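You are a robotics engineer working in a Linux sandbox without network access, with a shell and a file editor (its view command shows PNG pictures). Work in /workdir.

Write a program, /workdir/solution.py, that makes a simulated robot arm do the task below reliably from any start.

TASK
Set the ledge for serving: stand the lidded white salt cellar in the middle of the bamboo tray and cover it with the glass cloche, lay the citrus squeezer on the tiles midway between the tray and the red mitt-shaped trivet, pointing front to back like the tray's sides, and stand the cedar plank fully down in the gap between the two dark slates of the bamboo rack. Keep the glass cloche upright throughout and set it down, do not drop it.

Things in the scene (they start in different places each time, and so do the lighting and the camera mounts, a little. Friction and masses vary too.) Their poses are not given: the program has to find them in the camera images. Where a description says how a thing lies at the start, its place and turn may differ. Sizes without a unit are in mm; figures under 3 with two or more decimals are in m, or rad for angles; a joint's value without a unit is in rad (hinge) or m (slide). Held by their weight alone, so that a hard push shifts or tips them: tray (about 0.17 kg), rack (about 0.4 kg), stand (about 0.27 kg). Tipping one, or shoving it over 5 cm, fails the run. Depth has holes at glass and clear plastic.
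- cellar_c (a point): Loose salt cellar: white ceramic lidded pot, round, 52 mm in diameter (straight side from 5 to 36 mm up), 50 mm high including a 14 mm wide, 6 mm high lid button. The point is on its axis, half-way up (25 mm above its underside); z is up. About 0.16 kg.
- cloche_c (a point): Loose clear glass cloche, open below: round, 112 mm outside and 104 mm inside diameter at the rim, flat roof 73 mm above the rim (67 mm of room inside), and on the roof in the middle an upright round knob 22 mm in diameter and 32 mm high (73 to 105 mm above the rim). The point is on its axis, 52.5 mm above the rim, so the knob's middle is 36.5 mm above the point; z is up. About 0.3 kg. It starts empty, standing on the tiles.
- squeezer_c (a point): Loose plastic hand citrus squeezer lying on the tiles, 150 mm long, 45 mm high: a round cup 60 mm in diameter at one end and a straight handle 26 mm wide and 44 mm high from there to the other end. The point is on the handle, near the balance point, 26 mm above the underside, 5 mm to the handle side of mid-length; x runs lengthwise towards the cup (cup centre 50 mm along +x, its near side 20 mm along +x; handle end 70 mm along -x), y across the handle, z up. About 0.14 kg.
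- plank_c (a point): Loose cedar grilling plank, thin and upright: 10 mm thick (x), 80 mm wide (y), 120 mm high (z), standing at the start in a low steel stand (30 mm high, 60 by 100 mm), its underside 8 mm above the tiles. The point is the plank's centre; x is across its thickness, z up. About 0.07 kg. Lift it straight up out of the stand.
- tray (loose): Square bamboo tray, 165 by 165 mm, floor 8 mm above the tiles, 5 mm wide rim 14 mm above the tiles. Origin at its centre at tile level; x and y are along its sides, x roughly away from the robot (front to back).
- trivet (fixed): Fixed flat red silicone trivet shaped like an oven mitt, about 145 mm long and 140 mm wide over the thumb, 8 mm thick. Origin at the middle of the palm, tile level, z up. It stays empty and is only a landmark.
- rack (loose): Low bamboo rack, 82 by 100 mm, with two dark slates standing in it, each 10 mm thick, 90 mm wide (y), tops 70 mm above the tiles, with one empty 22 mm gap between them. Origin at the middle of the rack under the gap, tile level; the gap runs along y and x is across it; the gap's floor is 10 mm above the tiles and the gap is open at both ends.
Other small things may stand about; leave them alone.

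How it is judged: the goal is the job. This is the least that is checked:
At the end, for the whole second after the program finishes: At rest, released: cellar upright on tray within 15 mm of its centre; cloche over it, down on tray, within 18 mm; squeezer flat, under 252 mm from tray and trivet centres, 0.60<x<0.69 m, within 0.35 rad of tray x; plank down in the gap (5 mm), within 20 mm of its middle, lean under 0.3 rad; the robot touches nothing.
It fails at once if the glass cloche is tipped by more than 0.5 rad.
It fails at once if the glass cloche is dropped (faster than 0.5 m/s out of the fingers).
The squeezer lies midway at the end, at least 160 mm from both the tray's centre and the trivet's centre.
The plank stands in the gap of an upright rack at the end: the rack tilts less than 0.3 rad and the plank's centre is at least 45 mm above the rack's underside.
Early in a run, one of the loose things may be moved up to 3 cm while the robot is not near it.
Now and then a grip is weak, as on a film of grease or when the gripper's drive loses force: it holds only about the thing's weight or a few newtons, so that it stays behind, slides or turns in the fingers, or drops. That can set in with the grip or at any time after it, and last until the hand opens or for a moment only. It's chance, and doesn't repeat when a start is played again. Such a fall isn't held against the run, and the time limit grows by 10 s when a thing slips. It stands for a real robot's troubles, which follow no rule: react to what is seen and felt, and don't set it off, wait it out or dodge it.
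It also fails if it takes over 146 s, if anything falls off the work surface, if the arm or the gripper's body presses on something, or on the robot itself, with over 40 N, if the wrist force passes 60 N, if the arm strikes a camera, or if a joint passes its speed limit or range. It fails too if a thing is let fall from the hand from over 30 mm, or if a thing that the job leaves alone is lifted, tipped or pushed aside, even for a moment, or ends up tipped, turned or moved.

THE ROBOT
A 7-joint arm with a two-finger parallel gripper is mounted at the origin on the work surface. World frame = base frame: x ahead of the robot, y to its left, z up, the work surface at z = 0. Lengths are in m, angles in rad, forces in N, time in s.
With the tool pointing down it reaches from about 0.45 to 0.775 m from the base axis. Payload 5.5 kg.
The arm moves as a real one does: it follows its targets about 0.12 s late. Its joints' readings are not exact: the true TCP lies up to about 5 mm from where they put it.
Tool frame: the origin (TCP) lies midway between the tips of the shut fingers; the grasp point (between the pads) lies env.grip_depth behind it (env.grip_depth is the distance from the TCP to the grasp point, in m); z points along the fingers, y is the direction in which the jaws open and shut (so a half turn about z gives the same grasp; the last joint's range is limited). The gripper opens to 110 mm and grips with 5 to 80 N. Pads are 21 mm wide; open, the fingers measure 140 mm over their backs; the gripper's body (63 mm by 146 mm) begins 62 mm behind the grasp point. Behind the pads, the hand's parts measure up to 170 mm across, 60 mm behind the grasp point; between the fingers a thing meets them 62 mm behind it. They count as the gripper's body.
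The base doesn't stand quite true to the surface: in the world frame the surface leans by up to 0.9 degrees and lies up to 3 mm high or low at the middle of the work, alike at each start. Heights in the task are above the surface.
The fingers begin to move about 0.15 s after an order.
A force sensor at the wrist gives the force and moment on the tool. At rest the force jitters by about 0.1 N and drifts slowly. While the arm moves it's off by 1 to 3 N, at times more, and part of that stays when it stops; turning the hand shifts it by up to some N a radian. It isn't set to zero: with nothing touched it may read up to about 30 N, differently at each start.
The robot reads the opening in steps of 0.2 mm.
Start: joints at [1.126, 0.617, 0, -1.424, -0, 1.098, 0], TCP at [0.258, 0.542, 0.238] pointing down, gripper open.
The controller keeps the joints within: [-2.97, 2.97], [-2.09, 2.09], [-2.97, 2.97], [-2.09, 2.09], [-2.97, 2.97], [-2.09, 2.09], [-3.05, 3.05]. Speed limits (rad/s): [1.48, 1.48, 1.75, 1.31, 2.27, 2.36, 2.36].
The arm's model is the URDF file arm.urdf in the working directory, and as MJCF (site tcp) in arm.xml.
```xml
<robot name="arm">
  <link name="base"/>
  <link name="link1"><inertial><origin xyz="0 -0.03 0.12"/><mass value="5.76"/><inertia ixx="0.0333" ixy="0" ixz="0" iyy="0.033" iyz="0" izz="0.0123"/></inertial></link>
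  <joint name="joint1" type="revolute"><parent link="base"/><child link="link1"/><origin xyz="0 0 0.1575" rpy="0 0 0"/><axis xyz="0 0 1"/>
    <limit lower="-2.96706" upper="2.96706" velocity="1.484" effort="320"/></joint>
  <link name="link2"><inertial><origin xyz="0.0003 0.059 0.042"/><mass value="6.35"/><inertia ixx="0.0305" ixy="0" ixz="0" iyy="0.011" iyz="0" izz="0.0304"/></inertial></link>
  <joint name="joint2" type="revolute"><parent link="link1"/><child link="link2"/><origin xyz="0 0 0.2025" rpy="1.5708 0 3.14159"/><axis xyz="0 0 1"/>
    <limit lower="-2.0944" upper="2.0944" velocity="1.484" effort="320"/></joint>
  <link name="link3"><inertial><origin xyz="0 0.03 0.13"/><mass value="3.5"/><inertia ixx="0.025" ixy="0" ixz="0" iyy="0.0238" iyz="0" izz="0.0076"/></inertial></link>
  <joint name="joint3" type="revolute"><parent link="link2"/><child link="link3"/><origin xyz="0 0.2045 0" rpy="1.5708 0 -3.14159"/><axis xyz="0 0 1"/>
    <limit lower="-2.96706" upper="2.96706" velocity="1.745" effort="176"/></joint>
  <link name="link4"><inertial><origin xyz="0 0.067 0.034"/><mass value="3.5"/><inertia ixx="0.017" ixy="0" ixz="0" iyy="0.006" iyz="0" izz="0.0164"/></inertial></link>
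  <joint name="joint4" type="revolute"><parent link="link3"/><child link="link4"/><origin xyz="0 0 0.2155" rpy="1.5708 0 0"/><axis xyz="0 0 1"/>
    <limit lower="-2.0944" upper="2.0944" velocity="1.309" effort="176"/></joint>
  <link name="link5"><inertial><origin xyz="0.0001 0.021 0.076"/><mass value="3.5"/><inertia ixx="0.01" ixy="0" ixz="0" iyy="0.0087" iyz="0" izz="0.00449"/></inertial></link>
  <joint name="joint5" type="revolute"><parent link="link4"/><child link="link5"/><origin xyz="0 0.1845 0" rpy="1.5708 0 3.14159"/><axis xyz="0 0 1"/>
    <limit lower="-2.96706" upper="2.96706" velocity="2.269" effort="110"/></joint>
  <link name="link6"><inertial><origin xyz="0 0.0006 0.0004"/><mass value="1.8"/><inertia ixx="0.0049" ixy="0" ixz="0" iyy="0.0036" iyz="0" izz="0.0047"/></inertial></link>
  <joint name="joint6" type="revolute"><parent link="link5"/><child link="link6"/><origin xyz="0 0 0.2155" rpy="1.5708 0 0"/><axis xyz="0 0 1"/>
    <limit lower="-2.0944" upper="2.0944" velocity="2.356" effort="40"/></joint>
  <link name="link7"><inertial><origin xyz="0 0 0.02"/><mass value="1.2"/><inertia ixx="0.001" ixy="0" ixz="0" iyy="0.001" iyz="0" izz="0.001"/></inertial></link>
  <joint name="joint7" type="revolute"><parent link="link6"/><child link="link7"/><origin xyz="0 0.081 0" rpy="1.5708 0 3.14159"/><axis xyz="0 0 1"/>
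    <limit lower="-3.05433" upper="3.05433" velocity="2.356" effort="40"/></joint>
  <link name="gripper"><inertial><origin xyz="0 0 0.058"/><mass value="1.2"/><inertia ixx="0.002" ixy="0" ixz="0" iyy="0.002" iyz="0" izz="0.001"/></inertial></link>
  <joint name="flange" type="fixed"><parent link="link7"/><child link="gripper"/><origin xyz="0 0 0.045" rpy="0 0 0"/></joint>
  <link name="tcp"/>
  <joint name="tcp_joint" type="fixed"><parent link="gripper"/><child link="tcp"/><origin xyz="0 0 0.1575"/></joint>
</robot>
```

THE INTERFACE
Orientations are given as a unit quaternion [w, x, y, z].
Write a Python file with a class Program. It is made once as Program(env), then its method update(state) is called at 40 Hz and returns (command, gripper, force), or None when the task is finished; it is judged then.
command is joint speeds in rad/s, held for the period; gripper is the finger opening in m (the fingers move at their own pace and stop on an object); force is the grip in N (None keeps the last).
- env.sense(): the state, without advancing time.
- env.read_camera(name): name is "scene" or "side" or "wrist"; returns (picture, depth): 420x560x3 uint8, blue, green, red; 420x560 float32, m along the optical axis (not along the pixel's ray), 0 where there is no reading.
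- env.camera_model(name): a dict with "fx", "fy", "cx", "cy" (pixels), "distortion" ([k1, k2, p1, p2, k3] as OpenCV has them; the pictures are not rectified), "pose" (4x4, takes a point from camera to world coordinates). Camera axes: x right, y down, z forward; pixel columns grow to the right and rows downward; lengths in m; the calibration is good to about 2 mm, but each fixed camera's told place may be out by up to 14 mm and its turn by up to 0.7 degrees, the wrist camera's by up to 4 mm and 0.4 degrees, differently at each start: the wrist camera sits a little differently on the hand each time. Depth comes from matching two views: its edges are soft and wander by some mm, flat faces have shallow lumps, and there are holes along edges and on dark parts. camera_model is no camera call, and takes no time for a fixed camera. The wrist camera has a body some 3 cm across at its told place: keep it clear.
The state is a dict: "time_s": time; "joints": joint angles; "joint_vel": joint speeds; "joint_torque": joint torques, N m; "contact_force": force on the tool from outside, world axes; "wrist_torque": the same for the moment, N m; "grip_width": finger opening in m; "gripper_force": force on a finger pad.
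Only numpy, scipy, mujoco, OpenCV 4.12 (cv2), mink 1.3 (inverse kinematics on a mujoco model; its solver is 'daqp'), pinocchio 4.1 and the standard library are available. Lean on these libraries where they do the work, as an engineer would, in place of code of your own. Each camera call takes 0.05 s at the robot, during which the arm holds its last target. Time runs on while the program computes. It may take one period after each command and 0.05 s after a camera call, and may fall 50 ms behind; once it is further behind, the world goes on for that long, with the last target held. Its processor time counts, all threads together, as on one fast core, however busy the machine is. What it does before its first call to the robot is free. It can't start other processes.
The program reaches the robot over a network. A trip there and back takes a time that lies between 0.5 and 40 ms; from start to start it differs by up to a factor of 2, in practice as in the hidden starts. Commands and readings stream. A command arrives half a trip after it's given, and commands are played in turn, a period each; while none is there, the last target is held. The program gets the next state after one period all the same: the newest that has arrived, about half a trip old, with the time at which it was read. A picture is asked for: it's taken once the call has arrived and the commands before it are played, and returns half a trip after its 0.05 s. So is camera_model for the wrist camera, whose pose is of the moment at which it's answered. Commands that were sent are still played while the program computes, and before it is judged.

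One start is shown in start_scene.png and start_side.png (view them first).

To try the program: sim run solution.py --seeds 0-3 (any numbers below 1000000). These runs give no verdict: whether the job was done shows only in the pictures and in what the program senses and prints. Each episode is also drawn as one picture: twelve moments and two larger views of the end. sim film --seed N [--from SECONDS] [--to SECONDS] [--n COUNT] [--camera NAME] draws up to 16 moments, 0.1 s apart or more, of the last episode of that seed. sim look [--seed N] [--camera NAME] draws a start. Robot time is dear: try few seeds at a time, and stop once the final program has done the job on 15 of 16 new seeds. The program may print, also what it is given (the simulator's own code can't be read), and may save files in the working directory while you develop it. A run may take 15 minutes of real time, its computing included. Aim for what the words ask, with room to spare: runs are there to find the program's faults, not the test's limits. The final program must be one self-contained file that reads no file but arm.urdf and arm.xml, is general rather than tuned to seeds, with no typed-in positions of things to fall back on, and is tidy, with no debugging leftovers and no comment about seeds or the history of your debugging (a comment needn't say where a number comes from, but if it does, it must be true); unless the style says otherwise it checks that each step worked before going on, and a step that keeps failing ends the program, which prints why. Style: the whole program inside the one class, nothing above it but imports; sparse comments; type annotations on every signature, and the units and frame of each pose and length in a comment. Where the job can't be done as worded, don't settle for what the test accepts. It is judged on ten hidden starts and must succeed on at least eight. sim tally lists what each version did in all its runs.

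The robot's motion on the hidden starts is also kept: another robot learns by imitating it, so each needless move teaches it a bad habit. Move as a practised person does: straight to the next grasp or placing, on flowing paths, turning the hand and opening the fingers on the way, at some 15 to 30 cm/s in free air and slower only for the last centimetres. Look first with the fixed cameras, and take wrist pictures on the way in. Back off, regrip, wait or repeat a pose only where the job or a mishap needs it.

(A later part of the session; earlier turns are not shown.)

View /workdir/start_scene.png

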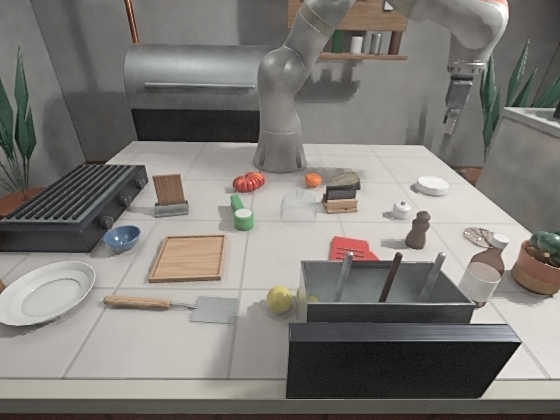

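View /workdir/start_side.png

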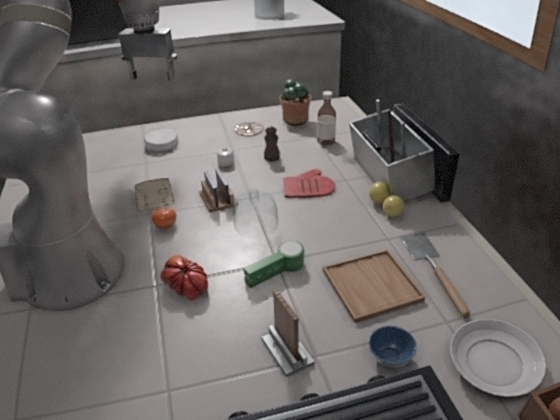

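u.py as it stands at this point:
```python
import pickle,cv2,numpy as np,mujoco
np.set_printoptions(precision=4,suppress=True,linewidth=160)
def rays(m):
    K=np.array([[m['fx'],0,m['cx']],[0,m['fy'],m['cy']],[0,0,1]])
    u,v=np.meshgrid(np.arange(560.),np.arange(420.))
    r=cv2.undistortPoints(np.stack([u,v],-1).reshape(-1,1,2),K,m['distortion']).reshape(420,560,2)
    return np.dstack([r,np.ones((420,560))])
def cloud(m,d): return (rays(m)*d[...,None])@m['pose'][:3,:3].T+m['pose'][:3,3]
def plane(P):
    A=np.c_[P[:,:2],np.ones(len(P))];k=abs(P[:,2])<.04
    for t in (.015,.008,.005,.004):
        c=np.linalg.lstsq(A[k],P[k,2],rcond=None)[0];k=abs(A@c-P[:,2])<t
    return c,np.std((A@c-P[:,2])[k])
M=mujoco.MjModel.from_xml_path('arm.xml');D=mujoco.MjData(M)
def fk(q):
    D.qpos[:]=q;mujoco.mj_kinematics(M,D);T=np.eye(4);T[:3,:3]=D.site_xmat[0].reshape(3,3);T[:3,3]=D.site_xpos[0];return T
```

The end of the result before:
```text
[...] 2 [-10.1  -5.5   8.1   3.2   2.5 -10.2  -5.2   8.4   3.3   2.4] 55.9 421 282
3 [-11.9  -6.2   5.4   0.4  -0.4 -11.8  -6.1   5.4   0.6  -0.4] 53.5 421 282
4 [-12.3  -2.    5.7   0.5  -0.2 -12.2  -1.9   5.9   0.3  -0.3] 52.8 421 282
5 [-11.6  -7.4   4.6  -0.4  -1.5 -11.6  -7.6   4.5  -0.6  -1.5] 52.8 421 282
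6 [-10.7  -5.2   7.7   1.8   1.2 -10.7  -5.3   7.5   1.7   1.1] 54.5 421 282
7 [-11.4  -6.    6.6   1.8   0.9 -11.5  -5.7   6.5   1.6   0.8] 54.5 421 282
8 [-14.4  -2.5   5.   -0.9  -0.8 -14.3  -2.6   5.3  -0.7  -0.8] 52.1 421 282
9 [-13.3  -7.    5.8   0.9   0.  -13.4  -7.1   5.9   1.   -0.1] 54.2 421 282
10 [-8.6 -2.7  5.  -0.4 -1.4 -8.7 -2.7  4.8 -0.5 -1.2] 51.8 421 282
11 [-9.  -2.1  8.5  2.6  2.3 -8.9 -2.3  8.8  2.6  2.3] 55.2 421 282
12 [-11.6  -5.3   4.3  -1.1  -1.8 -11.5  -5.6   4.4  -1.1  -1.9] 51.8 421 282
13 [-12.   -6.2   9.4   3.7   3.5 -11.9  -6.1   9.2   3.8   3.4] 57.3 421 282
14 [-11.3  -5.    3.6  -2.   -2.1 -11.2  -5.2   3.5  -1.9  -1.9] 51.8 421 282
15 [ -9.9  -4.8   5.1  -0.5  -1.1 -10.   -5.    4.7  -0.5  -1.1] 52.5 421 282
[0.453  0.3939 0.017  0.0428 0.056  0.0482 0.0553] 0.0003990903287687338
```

```bash
cd /workdir; cat > solution.py <<'E'
from collections import deque
from itertools import permutations
from types import SimpleNamespace as View
from typing import Any, Callable, Generator, Iterator

import cv2
import mink
import mujoco
import numpy as np
from numpy import ndarray as Array
from scipy.ndimage import uniform_filter1d
from scipy.optimize import least_squares
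from scipy.spatial import ConvexHull
from scipy.spatial.transform import Rotation


class Program:
    """Sets the ledge: cellar and cloche on the tray, squeezer beside it, plank in the rack.

    Units are m, rad, s and N throughout. A thing's `pose` is [x, y, z, yaw] in the world frame,
    z being the level of the tiles under it. A `hand` pose is the TCP's [x, y, z, yaw] in the world
    frame, fingers down, yaw being the bearing of the camera side (tool -x); the jaws close across
    it. A `height` is measured from the tiles.
    """

    # Upright blocks in each thing's frame, m: (centre x, half x, half y or None if round, height).
    SHAPES = {
        "cellar": [(0.0, 0.026, None, 0.050)],
        "cloche": [(0.0, 0.056, None, 0.073), (0.0, 0.011, None, 0.105)],
        "squeezer": [(0.050, 0.030, None, 0.045), (-0.020, 0.050, 0.013, 0.044)],
        "plank": [(0.0, 0.005, 0.040, 0.130)],
        "rack": [(-0.016, 0.005, 0.045, 0.070), (0.016, 0.005, 0.045, 0.070)],
        "stand": [(0.0, 0.030, 0.050, 0.030)],
        "tray": [(0.0, 0.0825, 0.0825, 0.014)],
    }
    # Grasps, m and N: TCP above the thing's underside, its width between the pads, the opening on
    # the way in, grip force, and the hand's yaw in the thing's frame (None: any).
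    GRASPS = {
        "cellar": View(tcp=0.010, width=0.052, opening=0.080, force=20.0, yaw=None),
        "cloche": View(tcp=0.079, width=0.022, opening=0.056, force=25.0, yaw=None),
        "squeezer": View(tcp=0.015, width=0.026, opening=0.056, force=25.0, yaw=0.0),
        "plank": View(tcp=0.090, width=0.010, opening=0.044, force=20.0, yaw=np.pi / 2),
    }
    # Height of the floor that each thing is put on, m.
    FLOORS = {"cellar": 0.008, "cloche": 0.008, "squeezer": 0.0, "plank": 0.010}
    SQUEEZER_X = (0.612, 0.678)  # world x, m: the task's band less a margin
    DT = 0.025
    CRUISE, CREEP = 0.28, 0.018  # m/s
    ACCEL, BRAKE, SWERVE = 0.8, 0.5, 1.1  # m/s^2
    METRIC = np.array([1.0, 1.0, 1.0, 0.17])  # m of path per unit of a hand pose
    MARGIN = 0.022  # m, kept from obstacles in transit
    INNER_REACH = 0.44  # m from the base axis
    JOINT_SPEEDS = (1.48, 1.48, 1.75, 1.31, 2.27, 2.36, 2.36)  # rad/s
    TRIES = 5

    def __init__(self, env: Any) -> None:
        cv2.setNumThreads(1)
        self.env = env
        model = mujoco.MjModel.from_xml_path("arm.xml")
        self.arm, self.probe = mink.Configuration(model), mink.Configuration(model)
        self.reach = mink.FrameTask("tcp", "site", position_cost=1.0, orientation_cost=0.5)
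        self.elbow = mink.PostureTask(model, cost=np.array([0, 0, 0.02, 0, 0, 0, 0]))
        self.elbow.set_target(np.zeros(7))
        speeds = {f"joint{i + 1}": 0.85 * v for i, v in enumerate(self.JOINT_SPEEDS)}
        self.limits = [mink.ConfigurationLimit(model, min_distance_from_limits=0.015),
                       mink.VelocityLimit(model, speeds)]

        self.cameras = {name: env.camera_model(name) for name in ("scene", "side", "wrist")}
        self.rays = {name: self._pixel_rays(cam) for name, cam in self.cameras.items()}
        self.state = env.sense()
        self.arm.update(self.state["joints"])
        tool = self._tool_frame(self.state["joints"])
        self.mount = np.linalg.inv(tool) @ self.cameras["wrist"]["pose"]  # camera to tool frame
        self.hand = np.r_[tool[:3, 3], np.arctan2(-tool[1, 0], -tool[0, 0])]  # as commanded
        self.opening, self.grip = 0.11, 20.0
        self.held: str | None = None
        self.forces: deque[Array] = deque([self.state["contact_force"]] * 16, maxlen=16)

        self.poses: dict[str, Array] = {}
        self.tints: dict[str, Array] = {}
        # Per fixed camera: what it last saw, its world xy errors as the wrist camera revealed
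        # them, and the [x, y, height] points of everything that is no part of the job.
        self.sightings: dict[str, dict[str, View]] = {"scene": {}, "side": {}}
        self.errors: dict[str, dict[str, Array]] = {"scene": {}, "side": {}}
        self.clutter: dict[str, Array] = {}
        self.script = self._job()

    def update(self, state: dict) -> tuple[Array, float, float] | None:
        self.state = state
        self.forces.append(state["contact_force"])
        speeds = next(self.script, None)
        return None if speeds is None else (speeds, self.opening, self.grip)

    # ---------------------------------------------------------------- the job

    def _job(self) -> Iterator[Array]:
        missing = self._survey()
        if missing:
            print("Stopping: cannot find", ", ".join(missing))
            return
        for name in self._order():
            for _ in range(self.TRIES):
                fault = (yield from self._pick(name)) or (yield from self._place(name))
                if not fault:
                    break
                print(f"{self.state['time_s']:.1f} s: {name}: {fault}")
                if not (yield from self._recover(name)):
                    print(f"Stopping: the {name} is not to be seen standing where it can be gripped")
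                    return
            else:
                print(f"Stopping: the {name} failed {self.TRIES} times")
                return
        clear = self._safe_level(self.hand, self._obstacles(self.poses), self._hand_blocks(self.opening))
        yield from self._follow(self._line(np.r_[self.hand[:2], clear + 0.01, self.hand[3:]]))
        print("The ledge is set")

    def _order(self) -> tuple[str, ...]:
        """The shortest round that leaves the hand room; the cellar's trip also measures the tray."""
        def cost(order: tuple[str, ...]) -> float:
            poses, at, total = dict(self.poses), self.hand[:2], 0.0
            for name in order:
                total += np.linalg.norm(poses[name][:2] - at)
                if self.GRASPS[name].yaw is not None:
                    others = self._obstacles(poses, without=name)
                    room = self._room(self._grasp(name, poses[name]), others,
                                      self._hand_blocks(self.GRASPS[name].opening)[:2])
                    total += 100 * max(0.0, 0.012 - room)
                poses[name] = targets[name]
                at = targets[name][:2]
            return total

        targets = {name: self._destination(name) for name in self.GRASPS}
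        return min((o for o in permutations(self.GRASPS)
                    if o.index("cellar") < min(o.index("cloche"), o.index("squeezer"))), key=cost)

    def _pick(self, name: str) -> Generator[Array, None, str | None]:
        """Grips the thing; returns what went wrong, if anything."""
        def aim(view: View) -> Array | None:
            if not self._measure(name, view):
                return None
            return self._grasp(name, self.poses[name], goal[3])

        grasp = self.GRASPS[name]
        goal = self._best_grasp(name, self.poses[name])
        top = self.poses[name][2] + max(block[3] for block in self.SHAPES[name])
        self.opening = max(self.opening, grasp.opening)
        path = self._route(goal, top + 0.075)
        outcome = yield from self._follow(path, aim, entry=top + 0.008, opening=grasp.opening)
        if outcome != "arrived":
            return f"{outcome} on the way in"
        self.opening, self.grip = 0.0, grasp.force
        for sightings in self.sightings.values():
            sightings.pop(name, None)
        yield np.zeros(7)
        self._review()
        yield from self._wait(1.0, lambda: self.state["gripper_force"] > 0.8 * grasp.force)
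        yield from self._wait(0.05)
        if abs(self.state["grip_width"] - grasp.width) > 0.005:
            return f"the fingers closed to {self.state['grip_width'] * 1000:.0f} mm"
        self.held, self.origin = name, self.hand.copy()
        return None

    def _place(self, name: str) -> Generator[Array, None, str | None]:
        """Sets the held thing down where it belongs; returns what went wrong, if anything."""
        def aim(view: View) -> Array | None:
            if not self._measure(support, view):
                return None
            return self._grasp(name, self._destination(name), goal[3])

        grasp = self.GRASPS[name]
        goal = self._best_grasp(name, self._destination(name))
        # What to look at on the way in; from how far above the goal, and where to be lined up, m.
        support, hover, entry = {"cellar": ("tray", 0.11, 0.025),
                                 "plank": ("rack", 0.135, 0.072)}.get(name, (None, 0.0, 0.0))
        path = self._route(goal, goal[2] + hover)
        outcome = yield from self._follow(path, aim if support else None, goal[2] + entry, landing=True)
        if outcome == "slipped":
            return "slipped out of the fingers"
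        target = self._destination(name)
        miss = self.hand - self._grasp(name, target, goal[3])
        if outcome == "not seen" or np.linalg.norm(miss[:2]) > 0.005 or miss[2] > 0.028:
            return f"{outcome} short of its place"

        yield from self._release()
        self.poses[name] = target
        if not self._measure(name, self._look("wrist")):
            return "not seen standing in its place"
        off = np.linalg.norm(self.poses[name][:2] - target[:2])
        if off > (0.009 if grasp.yaw is None else 0.014):
            return f"left {off * 1000:.0f} mm from its place"
        return None

    def _release(self) -> Iterator[Array]:
        width = self.state["grip_width"]
        self.opening, self.held = self.GRASPS[self.held].opening, None
        yield from self._wait(1.0, lambda: self.state["grip_width"] > width + 0.016)

    def _recover(self, name: str) -> Generator[Array, None, bool]:
        """Empties the hand without dropping anything and finds the thing again."""
        if self.held and self.state["grip_width"] > 0.003:
            yield from self._follow(self._route(self.origin, 0.0), landing=True)
        self.opening, self.held = self.GRASPS[name].opening, None
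        yield from self._wait(0.5)
        self._review()
        for level in (None, 0.26):
            if level:
                yield from self._follow(self._line(np.r_[self.hand[:2], level, self.hand[3:]]))
            for camera in ("wrist", "scene", "side"):
                seen = self._find(name, self._look(camera))
                if seen:
                    self.poses[name] = self._corrected(seen.pose, camera)
                    return True
        return False

    def _destination(self, name: str) -> Array:
        """The pose that the thing should end in."""
        tray = self.poses["tray"]
        if name == "plank":
            return self.poses["rack"].copy()
        if name != "squeezer":
            return tray.copy()
        middle = (tray + self.poses["trivet"]) / 2
        others = self._obstacles(self.poses, without=name)
        options = [np.array([x, middle[1], tray[2], tray[3]]) for x in np.linspace(*self.SQUEEZER_X, 23)]

        def cost(pose: Array) -> float:
            room = self._room(self._grasp(name, pose), others, self._load_blocks(name))
            return abs(pose[0] - middle[0]) + 5 * max(0.0, 0.015 - room)

        pose = min(options, key=cost)
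        pose[2] = self._tile_level(pose[:2])
        return pose

    def _tile_level(self, xy: Array) -> float:
        """World z of the tiles, from a plane through the places that the wrist camera measured."""
        known = np.array([self.poses[name][:3] for name in self.measured])
        rows = np.vstack([np.c_[known[:, :2] - xy, np.ones(len(known))], 0.03 * np.eye(2, 3)])
        return float(np.linalg.lstsq(rows, np.r_[known[:, 2], 0.0, 0.0], rcond=None)[0][2])

    def _grasp(self, name: str, pose: Array, near: float = 0.0) -> Array:
        """The hand pose that holds the thing at `pose`, with the yaw nearest to `near`."""
        grasp = self.GRASPS[name]
        yaw = near if grasp.yaw is None else near + self._wrap(pose[3] + grasp.yaw - near, np.pi)
        return np.r_[pose[:2], pose[2] + self._floor(name, pose) + grasp.tcp, yaw]

    def _floor(self, name: str, pose: Array) -> float:
        """Height of the thing's underside when it stands at `pose`."""
        if name == "plank":
            return 0.009
        return 0.008 * any(np.linalg.norm(pose[:2] - self.poses[mat][:2]) < 0.08 for mat in ("tray", "trivet"))

    def _best_grasp(self, name: str, pose: Array) -> Array:
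        """Of the hand poses that hold the thing at `pose`, the one with room that turns least."""
        def cost(hand: Array) -> float:
            wrist = abs(np.arctan2(hand[1], hand[0]) - hand[3])
            return (abs(hand[3] - self.hand[3]) + 0.5 * abs(hand[3]) ** 2 * (grasp.yaw is None)
                    + 200 * max(0.0, 0.03 - self._room(hand, others, blocks)) + 100 * (wrist > 2.8))

        grasp = self.GRASPS[name]
        if self.held and grasp.yaw is not None:
            turn = self._wrap(pose[3] - self.poses[name][3], np.pi)
            return self._grasp(name, pose, self.hand[3] + turn)
        others, blocks = self._obstacles(self.poses, without=name), self._hand_blocks(grasp.opening)
        turns = np.linspace(-1.8, 1.8, 19) if grasp.yaw is None else (-np.pi, 0.0, np.pi)
        return min((self._grasp(name, pose, self.hand[3] + turn) for turn in turns), key=cost)

    # ---------------------------------------------------------------- clearance

    def _obstacles(self, poses: dict[str, Array], without: str | None = None) -> Array:
        """World [x, y, height] points on everything that stands on the tiles."""
        parts = [points + np.r_[self._camera_error(camera), 0.0] for camera, points in self.clutter.items()]
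        for name, pose in poses.items():
            if name in (without, "tray", "trivet"):
                continue
            for x, half_x, half_y, height in self.SHAPES[name]:
                grid = np.mgrid[-1:1:7j, -1:1:7j].reshape(2, -1).T
                if half_y is None:
                    grid /= np.maximum(1.0, np.linalg.norm(grid, axis=1, keepdims=True))
                xy = (grid * [half_x, half_y or half_x] + [x, 0.0]) @ self._turn(pose[3]).T + pose[:2]
                parts.append(np.c_[xy, np.full(len(xy), height + 0.008 * (name == "cloche"))])
        return np.vstack(parts)

    @staticmethod
    def _hand_blocks(opening: float) -> list[tuple]:
        """Fingers, body and camera about the TCP, x along the hand's yaw, m:
        (centre x, centre y, half x, half y, underside above the TCP)."""
        return [(0.0, 0.0, 0.012, opening / 2 + 0.017, 0.0),
                (0.0, 0.0, 0.033, 0.085, 0.070),
                (0.062, 0.0235, 0.030, 0.020, 0.118)]

    def _load_blocks(self, name: str) -> list[tuple]:
        """The held thing as one more block of the hand."""
        half_x, half_y = {"cellar": (0.026, 0.026), "cloche": (0.056, 0.056),
                          "squeezer": (0.078, 0.028), "plank": (0.040, 0.005)}[name]
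        return [(0.0, 0.0, half_x, half_y, -self.GRASPS[name].tcp)]

    def _gaps(self, hand: Array, points: Array, blocks: list[tuple]) -> tuple[Array, Array]:
        """Per block and nearby point: their distance in plan, and the TCP z that just clears."""
        points = points[np.abs(points[:, :2] - hand[:2]).max(axis=1) < 0.15]
        table = np.array(blocks)[:, None]
        local = (points[:, :2] - hand[:2]) @ self._turn(hand[3])
        beyond = np.abs(local - table[..., :2]) - table[..., 2:4]
        apart = np.linalg.norm(np.maximum(beyond, 0.0), axis=2) + np.minimum(beyond.max(axis=2), 0.0)
        return apart, points[:, 2] - table[..., 4]

    def _room(self, hand: Array, points: Array, blocks: list[tuple]) -> float:
        apart, level = self._gaps(hand, points, blocks)
        return float(np.maximum(apart, hand[2] - level).min(initial=1.0))

    def _safe_level(self, hand: Array, points: Array, blocks: list[tuple]) -> float:
        """The lowest TCP z for passing through this place."""
        apart, level = self._gaps(hand, points, blocks)
        rim = self.SHAPES["tray"][0][3] - min(block[4] for block in blocks)
        return float(level[apart < self.MARGIN].max(initial=rim)) + self.MARGIN

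    # ---------------------------------------------------------------- motion

    def _route(self, goal: Array, hover: float) -> Array:
        """Hand poses that rise, arch over what is in the way and come straight down on the goal
        from a TCP z of at least `hover`."""
        share = np.linspace(0.0, 1.0, 33)
        way = self.hand + share[:, None] * (goal - self.hand)
        radius = np.linalg.norm(way[:, :2], axis=1)
        bow = 4 * share * (1 - share)
        lack = min(self.INNER_REACH, radius[0], radius[-1]) - radius
        way[:, :2] *= (1 + max(0.0, np.max(lack[1:-1] / bow[1:-1])) * bow / radius)[:, None]

        points = self._obstacles(self.poses, without=self.held)
        blocks = self._hand_blocks(max(self.opening, self.state["grip_width"]))
        blocks += self._load_blocks(self.held) if self.held else []
        level = np.array([self._safe_level(hand, points, blocks) for hand in way]) + 0.008
        level[0] = max(level[0] + 0.017, self.hand[2])
        level[-1] = max(level[-1] + 0.017, hover)
        outline = np.vstack([np.c_[share, level], [[0.0, -1.0], [1.0, -1.0]]])
        arch = np.sort(ConvexHull(outline).vertices)[:-2]
        way[:, 2] = np.interp(share, share[arch], level[arch])

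        corners = self._resample(np.vstack([self.hand, way, goal]))
        padded = np.pad(corners, ((25, 25), (0, 0)), mode="reflect", reflect_type="odd")
        return self._resample(uniform_filter1d(padded, 51, axis=0)[25:-25])

    def _line(self, goal: Array) -> Array:
        return self._resample(np.vstack([self.hand, goal]))

    def _lengths(self, path: Array) -> Array:
        return np.r_[0.0, np.cumsum(np.linalg.norm(np.diff(path, axis=0) * self.METRIC, axis=1) + 1e-9)]

    def _resample(self, path: Array) -> Array:
        """The same path with a pose every 2 mm."""
        along = self._lengths(path)
        marks = np.linspace(0.0, along[-1], max(5, int(along[-1] / 0.002)))
        return np.column_stack([np.interp(marks, along, column) for column in path.T])

    def _pace(self, path: Array, creep: float) -> tuple[Array, Array]:
        """Length along the path and the speed allowed there; the last `creep` m are felt out."""
        along = self._lengths(path)
        tangent = np.gradient(path * self.METRIC, along, axis=0)
        bend = uniform_filter1d(np.linalg.norm(np.gradient(tangent, along, axis=0), axis=1), 5)
        limit = np.minimum(self.CRUISE, np.sqrt(self.SWERVE / np.maximum(bend, 1e-6)))
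        limit[along >= along[-1] - creep] = self.CREEP
        energy = np.minimum.accumulate((limit ** 2 + 2 * self.BRAKE * along)[::-1])[::-1]
        return along, np.sqrt(energy - 2 * self.BRAKE * along)

    def _follow(self, path: Array, aim: Callable[[View], Array | None] | None = None, entry: float = 0.0,
                opening: float | None = None, landing: bool = False) -> Generator[Array, None, str]:
        """Runs along the path. `aim` turns one wrist picture, taken as the descent begins, into a
        better goal, met by the time the TCP is down to z = `entry`. The fingers go to `opening`
        on the way. A `landing` goes on past the goal until the surface is felt."""
        past = np.zeros_like(self.hand)
        creep = 0.0
        if landing:
            past[2], creep = -0.006, 0.009
            path = np.vstack([path, np.linspace(path[-1], path[-1] + past, 4)[1:]])
        along, limit = self._pace(path, creep)
        done, speed, outcome = 0.0, 0.0, "arrived"
        while done < along[-1]:
            if outcome == "arrived":
                speed = min(speed + self.ACCEL * self.DT, np.interp(done + speed * self.DT / 2, along, limit))
            else:
                speed -= 2 * self.ACCEL * self.DT
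                if speed <= 0.0:
                    break
            done += speed * self.DT
            yield self._servo(np.array([np.interp(done, along, column) for column in path.T]))

            push = self._push()
            if np.linalg.norm(push) > 12.0 and done > 0.03 or landing and done > along[-1] - creep and push[2] > 3.0:
                yield from self._yield_to_touch()
                return "touched something"
            if self.held and self.state["grip_width"] < 0.003:
                outcome = "slipped"
            if opening and np.linalg.norm(self.hand[:2] - path[0, :2]) > 0.04:
                self.opening = opening
            to_go = np.delete((path[-1] - self.hand) * self.METRIC, 2)
            if aim and outcome == "arrived" and np.linalg.norm(to_go) < 0.025 \
                    and done >= along[np.argmax(path[:, 2] > path[:, 2].max() - 0.004)]:
                goal, aim = aim(self._look("wrist")), None
                if goal is None:
                    outcome = "not seen"
                    continue
                end = max(along[path[:, 2] >= min(entry, self.hand[2])][-1], done + 0.01)
                blend = np.clip((along - done) / (end - done), 0.0, 1.0)[:, None]
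                path = path + blend ** 2 * (3 - 2 * blend) * (goal + past - path[-1])
                along, limit = self._pace(path, creep)
        return outcome

    def _push(self) -> Array:
        """The change in wrist force over the last third of a second, world axes."""
        history = np.array(self.forces)
        return history[-1] - history[:8].mean(axis=0)

    def _yield_to_touch(self) -> Iterator[Array]:
        """Takes back the travel that the lagging arm has yet to make."""
        here = np.r_[self._tool_frame(self.state["joints"])[:3, 3], self.hand[3:]]
        for hand in np.linspace(self.hand, here, 4)[1:]:
            yield self._servo(hand)

    def _wait(self, seconds: float, until: Callable[[], bool] = bool) -> Iterator[Array]:
        end = self.state["time_s"] + seconds
        while self.state["time_s"] < end and not until():
            yield self._servo(self.hand)

    def _servo(self, hand: Array) -> Array:
        """Joint speeds that bring the arm's target to this hand pose in one period."""
        self.hand = hand
        turn = mink.SO3(Rotation.from_euler("ZY", [hand[3], np.pi]).as_quat(scalar_first=True))
        self.reach.set_target(mink.SE3.from_rotation_and_translation(turn, hand[:3]))
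        speeds = mink.solve_ik(self.arm, [self.reach, self.elbow], self.DT, "daqp", 1e-6, limits=self.limits)
        self.arm.integrate_inplace(speeds, self.DT)
        return speeds

    def _tool_frame(self, joints: Array) -> Array:
        """4x4, tool to world."""
        self.probe.update(joints)
        return self.probe.get_transform_frame_to_world("tcp", "site").as_matrix()

    # ---------------------------------------------------------------- keeping track of things

    def _survey(self) -> list[str]:
        """Finds everything with the fixed cameras; returns the names of what is missing."""
        self._calibrate_mount()
        self.measured: set[str] = set()
        missing = [*self.GRASPS, "rack", "tray", "trivet"]
        for _ in range(self.TRIES):
            views = {camera: self._look(camera) for camera in self.sightings}
            for name in missing:
                for camera, view in views.items():
                    if seen := self._find(name, view):
                        self.sightings[camera][name] = seen
            self._fuse()
            missing = [name for name in missing if name not in self.poses]
            if not missing:
                self.clutter = {camera: self._find_clutter(view) for camera, view in views.items()}
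                break
        return missing

    def _fuse(self) -> None:
        """Takes what the wrist camera has not measured from the fixed camera that sees it best."""
        for name in {*self.sightings["scene"], *self.sightings["side"]} - self.measured:
            ranked = ("side", "scene") if name in ("tray", "trivet") else ("scene", "side")
            camera = next(camera for camera in ranked if name in self.sightings[camera])
            self.poses[name] = self._corrected(self.sightings[camera][name].pose, camera)
        if any("plank" in sightings for sightings in self.sightings.values()):
            self.poses["stand"] = self.poses["plank"]

    def _review(self) -> None:
        """Follows things that have been moved, where a fixed camera still sees them whole."""
        moved = set()
        for camera, sightings in self.sightings.items():
            view = self._look(camera)
            for name, before in sightings.items():
                seen = None if name == "trivet" else self._find(name, view)
                if not seen or abs(seen.area / before.area - 1) > 0.25:
                    continue
                shift = seen.pose[:2] - before.pose[:2]
                if 0.010 < np.linalg.norm(shift) < 0.05:
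                    sightings[name] = seen
                    if name in self.measured - moved:
                        self.poses[name][:2] += shift
                    moved.add(name)
        self._fuse()

    def _measure(self, name: str, view: View) -> bool:
        """Updates the thing's pose from a wrist picture; False if it is not there."""
        guess = self.poses[name]
        if name == "cloche":
            seen = self._find_cloche(view)
            pose = seen.pose if seen else None
        else:
            pose = self._match(name, view, guess)
        if pose is None:
            return False
        self.poses[name] = pose
        self.measured.add(name)
        for camera, sightings in self.sightings.items():
            if name in sightings:
                self.errors[camera][name] = pose[:2] - sightings[name].pose[:2]
        self._fuse()
        return True

    def _camera_error(self, camera: str) -> Array:
        """World xy to add to what a camera sees; damped until one moved thing can be outvoted."""
        errors = list(self.errors.get(camera, {}).values())
        return np.median(errors + [np.zeros(2)] * (len(errors) < 3), axis=0)

    def _corrected(self, pose: Array, camera: str) -> Array:
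        return np.r_[pose[:2] + self._camera_error(camera), 0.0, pose[3]]

    # ---------------------------------------------------------------- pictures

    @staticmethod
    def _intrinsics(camera: dict) -> Array:
        return np.array([[camera["fx"], 0, camera["cx"]], [0, camera["fy"], camera["cy"]], [0, 0, 1]])

    def _pixel_rays(self, camera: dict) -> Array:
        """Each pixel's point at unit depth, camera frame."""
        pixels = np.dstack(np.meshgrid(np.arange(560.0), np.arange(420.0)))
        flat = cv2.undistortPoints(pixels.reshape(-1, 1, 2), self._intrinsics(camera), camera["distortion"])
        return np.dstack([flat.reshape(420, 560, 2), np.ones((420, 560))]).astype(np.float32)

    def _calibrate_mount(self) -> None:
        """Shifts the wrist camera's told place so that the open fingers appear where they are."""
        depth = self.env.read_camera("wrist")[1]
        smooth = cv2.morphologyEx(depth, cv2.MORPH_GRADIENT, np.ones((3, 3))) < 0.006
        near = (depth > 0) & (depth < 0.17) & smooth
        x, y, z = ((self.rays["wrist"][near] * depth[near, None]) @ self.mount[:3, :3].T + self.mount[:3, 3]).T
        left = (y > 0.03) & (z > -0.03)
        if left.sum() < 100:
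            return
        tip = np.percentile(z[left], 99)
        pads = (z > tip - 0.020) & (z < tip - 0.005)
        edge = np.percentile(x[pads & left], 30)
        faces = [y[pads & (x > edge + 0.005) & (x < edge + 0.016) & (side * y > 0.03)] for side in (-1, 1)]
        if min(map(len, faces)) < 10:
            return
        # Tool frame, m: where a well-placed camera sees the fingers' near edge, middle and tips.
        error = np.array([edge, np.mean([np.median(face) for face in faces]), tip]) - [-0.011, 0.0, -0.0048]
        self.mount[:3, 3] -= np.clip(error, -0.005, 0.005)

    def _look(self, camera: str) -> View:
        """A picture with, per pixel, its world xy, its height and its colour relative to the tiles."""
        before = self.env.sense()
        picture, depth = self.env.read_camera(camera)
        self.state = after = self.env.sense()
        pose = self.cameras[camera]["pose"]
        if camera == "wrist":
            share = max(0.0, 1 - 0.054 / max(after["time_s"] - before["time_s"], 1e-3))
            pose = self._tool_frame(before["joints"] + share * (after["joints"] - before["joints"])) @ self.mount
        x, y, z = cv2.split(cv2.transform(self.rays[camera] * cv2.merge([depth] * 3), pose[:3]))
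        radius = cv2.magnitude(x, y)
        work = (depth > 0) & (x > 0.15) & (radius > 0.25) & (radius < 0.92)

        sparse = np.s_[::5, ::5]
        low = work[sparse] & (np.abs(z[sparse]) < 0.035)
        if camera not in self.tints:
            tiles = np.median(picture[sparse][low], axis=0)
            self.tints[camera] = np.diag(tiles.min() / tiles)
        hue, sat, value = cv2.split(cv2.cvtColor(cv2.transform(picture, self.tints[camera]), cv2.COLOR_BGR2HSV))
        low &= sat[sparse] < 25
        rows, levels = np.c_[x[sparse][low], y[sparse][low], np.ones(low.sum())], z[sparse][low]
        plane = np.array([0.0, 0.0, np.median(levels) if len(levels) else 0.0])  # z = plane . [x, y, 1]
        for band in (0.012, 0.006, 0.004, 0.003):
            keep = np.abs(rows @ plane - levels) < band
            if keep.sum() > 100:
                plane = np.linalg.solve(rows[keep].T @ rows[keep], rows[keep].T @ levels[keep])
        height = z - cv2.addWeighted(x, plane[0], y, plane[1], plane[2])
        return View(camera=camera, pose=pose, depth=depth, x=x, y=y, height=height, plane=plane, work=work,
                    hue=hue, sat=sat, value=value, white=np.median(value[sparse]),
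                    wood=(hue >= 7) & (hue <= 24) & (sat > 28))

    def _cast(self, view: View, rows: Array, columns: Array, heights: Array) -> Array:
        """World xy at which these pixels' rays pass each of the heights: pixels x heights x 2."""
        rays = self.rays[view.camera][rows, columns] @ view.pose[:3, :3].T
        up, eye = np.r_[-view.plane[:2], 1.0], view.pose[:3, 3]
        reach = (heights + view.plane[2] - eye @ up) / (rays @ up)[:, None]
        return eye[:2] + reach[..., None] * rays[:, None, :2]

    def _clusters(self, view: View, mask: Array) -> Iterator[tuple[Array, Array]]:
        """The masked pixels, grouped by what hangs together in plan."""
        rows, columns = np.nonzero(mask & view.work)
        cells = (view.x[rows, columns] / 0.004).astype(int), ((view.y[rows, columns] + 1) / 0.004).astype(int)
        plan = np.zeros((250, 500), np.uint8)
        plan[cells] = 1
        labels = cv2.connectedComponents(cv2.dilate(plan, np.ones((3, 3))))[1][cells]
        for label in np.flatnonzero(np.bincount(labels) >= (400 if view.camera == "wrist" else 40)):
            members = np.flatnonzero(labels == label)
            yield rows[members], columns[members]

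    def _find(self, name: str, view: View) -> View | None:
        """The thing's rough pose and its area in pixels, from anywhere in the picture."""
        if name == "cloche":
            return self._find_cloche(view)
        if name in ("tray", "trivet"):
            return self._find_flat(name, view)
        # The height above which it is cut out, then that part's top, length and width, m.
        cut, *size = {"cellar": (0.026, 0.046, 0.052, 0.042), "squeezer": (0.026, 0.047, 0.145, 0.052),
                      "plank": (0.080, 0.124, 0.078, 0.016), "rack": (0.045, 0.068, 0.088, 0.048)}[name]
        best, found = 3.2, None
        for pixels in self._clusters(view, (view.height > cut) & (view.height < 0.16) & (view.depth > 0.16)):
            hue, sat = view.hue[pixels], view.sat[pixels]
            shade = np.median(view.value[pixels]) / view.white
            if not {"cellar": np.median(sat) < 20 and shade > 0.75, "rack": shade < 0.9,
                    "squeezer": np.mean((hue > 50) & (hue < 85) & (sat > 25)) > 0.35,
                    "plank": np.mean(view.wood[pixels]) > 0.35}[name]:
                continue
            xy = np.c_[view.x[pixels], view.y[pixels]]
            axes = np.linalg.eigh(np.cov(xy.T))[1][:, ::-1]
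            local = xy @ axes
            low, high = np.percentile(local, [2, 98], axis=0)
            misfit = (np.r_[np.percentile(view.height[pixels], 97), high - low] - size) / [0.006, 0.011, 0.011]
            centre, axis = axes @ (low + high) / 2, axes[:, 0]
            if np.linalg.norm(misfit) > best or not 0.39 < np.linalg.norm(centre) < 0.79:
                continue
            if name == "squeezer":
                ahead = local[:, 0] > (low[0] + high[0]) / 2
                axis = axis * np.sign(local[ahead, 1].std() - local[~ahead, 1].std())
                centre, yaw = centre - 0.005 * axis, np.arctan2(axis[1], axis[0])
            else:
                yaw = self._wrap(np.arctan2(axis[1], axis[0]) + np.pi / 2, np.pi)
            best, found = np.linalg.norm(misfit), View(pose=self._on_tiles(view, centre, yaw), area=len(xy))
        return found

    def _find_flat(self, name: str, view: View) -> View | None:
        colour = view.wood if name == "tray" else ((view.hue < 6) | (view.hue > 170)) & (view.sat > 45)
        for pixels in self._clusters(view, colour & (view.height < 0.022)):
            xy = self._cast(view, *pixels, np.array([0.008]))[:, 0].astype(np.float32)
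            centre, sides, angle = cv2.minAreaRect(xy)
            if name == "tray" and not 0.155 < min(sides) <= max(sides) < 0.195:
                continue
            if name == "trivet":
                if not 0.10 < min(sides) <= max(sides) < 0.19:
                    continue
                # The palm is what lies deepest inside the mitt's outline.
                cells = ((xy - xy.min(axis=0)) / 0.002).round().astype(int) + 10
                plan = np.zeros(cells.max(axis=0) + 11, np.uint8)
                plan[tuple(cells.T)] = 1
                inside = cv2.distanceTransform(cv2.morphologyEx(plan, cv2.MORPH_CLOSE, np.ones((9, 9))), cv2.DIST_L2, 5)
                centre = xy.min(axis=0) + (np.argwhere(inside > 0.5 * inside.max()).mean(axis=0) - 10) * 0.002
            return View(pose=self._on_tiles(view, centre, self._wrap(np.radians(angle), np.pi / 2)), area=len(xy))
        return None

    def _find_cloche(self, view: View) -> View | None:
        """Fits the cloche's silhouette to the hole that its glass leaves in the depth picture."""
        heights = np.r_[np.linspace(0.0, 0.073, 12), np.linspace(0.08, 0.105, 5)]
        radii = np.interp(heights, [0.0, 0.043, 0.073, 0.074], [0.056, 0.056, 0.048, 0.011])
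        holes = cv2.morphologyEx((view.depth == 0).astype(np.uint8), cv2.MORPH_OPEN, np.ones((9, 9)))
        hidden = cv2.dilate(((view.depth > 0) & (view.height > 0.05)).astype(np.uint8), np.ones((11, 11)))
        hidden[[0, -1]] = hidden[:, [0, -1]] = 1
        best, found = 0.6, None
        for outline in cv2.findContours(holes, cv2.RETR_EXTERNAL, cv2.CHAIN_APPROX_NONE)[0]:
            columns, rows = outline[::1 + len(outline) // 200, 0].T
            middle = self._cast(view, rows, columns, np.array([0.04]))[:, 0]
            start, free = middle.mean(axis=0), hidden[rows, columns] == 0
            if free.sum() < 25 or not 0.35 < np.linalg.norm(start) < 0.82 or np.ptp(middle, axis=0).min() < 0.07:
                continue
            floor = self._floor("cloche", start) if self.clutter else 0.0
            passes = self._cast(view, rows[free], columns[free], heights + floor)
            slack = 0.002 if view.camera == "wrist" else 0.006
            fit = least_squares(lambda xy: (np.linalg.norm(passes - xy, axis=2) - radii).min(axis=1),
                                start, loss="soft_l1", f_scale=slack / 2, xtol=1e-4, max_nfev=20)
            agreement = np.mean(np.abs(fit.fun) < slack)
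            if agreement > best:
                best, found = agreement, View(pose=self._on_tiles(view, fit.x, 0.0), area=cv2.contourArea(outline))
        return found

    def _find_clutter(self, view: View) -> Array:
        sharp = cv2.morphologyEx(view.depth, cv2.MORPH_GRADIENT, np.ones((3, 3))) < 0.022
        mask = view.work & sharp & (view.height > 0.02) & (view.height < 0.21)
        points = np.c_[view.x[mask], view.y[mask], view.height[mask]]
        for name, radius in (("cellar", 0.06), ("squeezer", 0.105), ("plank", 0.085), ("rack", 0.09)):
            pose = self.sightings[view.camera].get(name, View(pose=self.poses[name])).pose
            own = (np.linalg.norm(points[:, :2] - pose[:2], axis=1) < radius) \
                & (points[:, 2] < self.SHAPES[name][0][3] + 0.012)
            points = points[~own]
        points = points[np.argsort(-points[:, 2])]
        return points[np.unique(np.round(points[:, :2] / 0.01) @ [1000, 1], return_index=True)[1]]

    def _match(self, name: str, view: View, guess: Array) -> Array | None:
        """Slides and turns the outline of the thing's top over a plan view at the top's height,
        in which +1 is that top, -1 is anything lower, and 0 is hidden."""
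        cell, span = 0.0015, 105  # m; cells to each side of the guess
        # Height of the outline, and the band of heights that count as the top.
        level, low, high = np.array({
            "cellar": (0.035, 0.028, 0.058), "squeezer": (0.042, 0.034, 0.054), "plank": (0.128, 0.116, 0.138),
            "rack": (0.070, 0.058, 0.080), "tray": (0.012, 0.004, 0.022)}[name]
        ) + (self._floor(name, guess) if name in ("cellar", "squeezer") else 0.0)
        top = view.wood & (view.height > 0.002) if name == "tray" else view.height > low
        votes = np.where(top, np.float32(1), np.float32(-1)) * ((view.depth > 0) & (view.height < high))

        corner = guess[:2] - span * cell
        to_world = np.array([[cell, 0, corner[0]], [0, cell, corner[1]], [0, 0, 1]])
        to_world[2] = view.plane @ to_world + [0, 0, level]
        to_world[:, 2] -= view.pose[:3, 3]
        camera = self.cameras[view.camera]
        maps = cv2.initUndistortRectifyMap(self._intrinsics(camera), camera["distortion"],
                                           np.linalg.inv(view.pose[:3, :3].T @ to_world), np.eye(3),
                                           (2 * span + 1,) * 2, cv2.CV_32FC1)
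        plan = cv2.GaussianBlur(cv2.remap(cv2.blur(votes, (3, 3)), *maps, cv2.INTER_LINEAR), (0, 0), 1.2)

        half = int(max(abs(x) + np.hypot(hx, hy or 0.0) for x, hx, hy, _ in self.SHAPES[name]) / cell) + 1
        half = min(half, 72)
        grid = (np.dstack(np.meshgrid(*[np.arange(-half, half + 1)] * 2)) * cell).astype(np.float32)

        def trial(yaw: float) -> View:
            u, v = cv2.split(cv2.transform(grid, self._turn(-yaw)))
            outside = np.min([cv2.magnitude(u - x, v) - hx if hy is None
                              else np.maximum(np.abs(u - x) - hx, np.abs(v) - hy)
                              for x, hx, hy, _ in self.SHAPES[name]], axis=0)
            stencil = np.clip(0.5 - outside / (2 * cell), 0.0, 1.0)
            scores = cv2.matchTemplate(plan, stencil, cv2.TM_CCORR)
            _, score, _, (i, j) = cv2.minMaxLoc(scores[1:-1, 1:-1])
            peak = [i + 1 + self._vertex(scores[j + 1, i:i + 3]), j + 1 + self._vertex(scores[j:j + 3, i + 1])]
            visible = np.sum(stencil * np.abs(plan[j + 1:j + 2 * half + 2, i + 1:i + 2 * half + 2]))
            return View(yaw=yaw, score=score, xy=corner + (np.array(peak) + half) * cell,
                        cover=score / stencil.sum(), purity=score / max(visible, 1.0))

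        best = trial(guess[3])
        if name != "cellar":
            step = 0.07
            row = [trial(best.yaw - step), best, trial(best.yaw + step)]
            for _ in range(10):
                if row[0].score > max(row[1].score, row[2].score):
                    row = [trial(row[0].yaw - step), *row[:2]]
                elif row[2].score > row[1].score:
                    row = [*row[1:], trial(row[2].yaw + step)]
            best = trial(row[1].yaw + step * self._vertex([entry.score for entry in row]))
        return self._on_tiles(view, best.xy, best.yaw) if best.cover > 0.2 and best.purity > 0.8 else None

    # ---------------------------------------------------------------- small geometry

    @staticmethod
    def _on_tiles(view: View, xy: Array, yaw: float) -> Array:
        return np.r_[xy, view.plane @ np.r_[xy, 1.0], yaw]

    @staticmethod
    def _vertex(three: Array | list[float]) -> float:
        """Where a parabola through three evenly spaced scores peaks, in steps from the middle."""
        a, b, c = three
        return float(np.clip((c - a) / max(2 * (2 * b - a - c), 1e-6), -1.0, 1.0))

    @staticmethod
    def _turn(yaw: float) -> Array:
        return np.array([[np.cos(yaw), -np.sin(yaw)], [np.sin(yaw), np.cos(yaw)]])

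    @staticmethod
    def _wrap(angle: float, period: float) -> float:
        return (angle + period / 2) % period - period / 2
E
cat > off.py <<'E'
from u import *
import time,solution,sys,glob
class Env:
    def __init__(s,o): s.o=o
    def sense(s): return s.o['st']
    def camera_model(s,n): return s.o[n+'_m']
    def read_camera(s,n): return s.o[n][0]
if __name__=='__main__':
  for i in range(16):
    p=solution.Program(Env(pickle.load(open(f'd/s{i}.pkl','rb'))));t=time.process_time();m=p._survey();t1=time.process_time()
    o=None if m else p._order();t2=time.process_time();p._review()
    print(i,m,o,np.round([t1-t,t2-t1,time.process_time()-t2],3),'half',np.linalg.norm(p.poses['tray'][:2]-p.poses['trivet'][:2]).round(3)/2 if not m else 0)
    for n in p.poses:
        if n=='stand':continue
        a,b=[p.sightings[c].get(n) for c in ('scene','side')]
        print('    %-9s'%n,p.poses[n][[0,1,3]].round(3), ((a.pose-b.pose)[[0,1,3]]*1000).round() if a and b else 'scene only' if a else 'side only')
E
python off.py
```

```text
Traceback (most recent call last):
  File "/workdir/off.py", line 11, in <module>
    o=None if m else p._order();t2=time.process_time();p._review()
                     ~~~~~~~~^^
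  File "/workdir/solution.py", line 132, in _order
    targets = {name: self._destination(name) for name in self.GRASPS}
                     ~~~~~~~~~~~~~~~~~^^^^^^
  File "/workdir/solution.py", line 231, in _destination
    pose[2] = self._tile_level(pose[:2])
              ~~~~~~~~~~~~~~~~^^^^^^^^^^
  File "/workdir/solution.py", line 237, in _tile_level
    rows = np.vstack([np.c_[known[:, :2] - xy, np.ones(len(known))], 0.03 * np.eye(2, 3)])
                            ~~~~~^^^^^^^
IndexError: too many indices for array: array is 1-dimensional, but 2 were indexed
```

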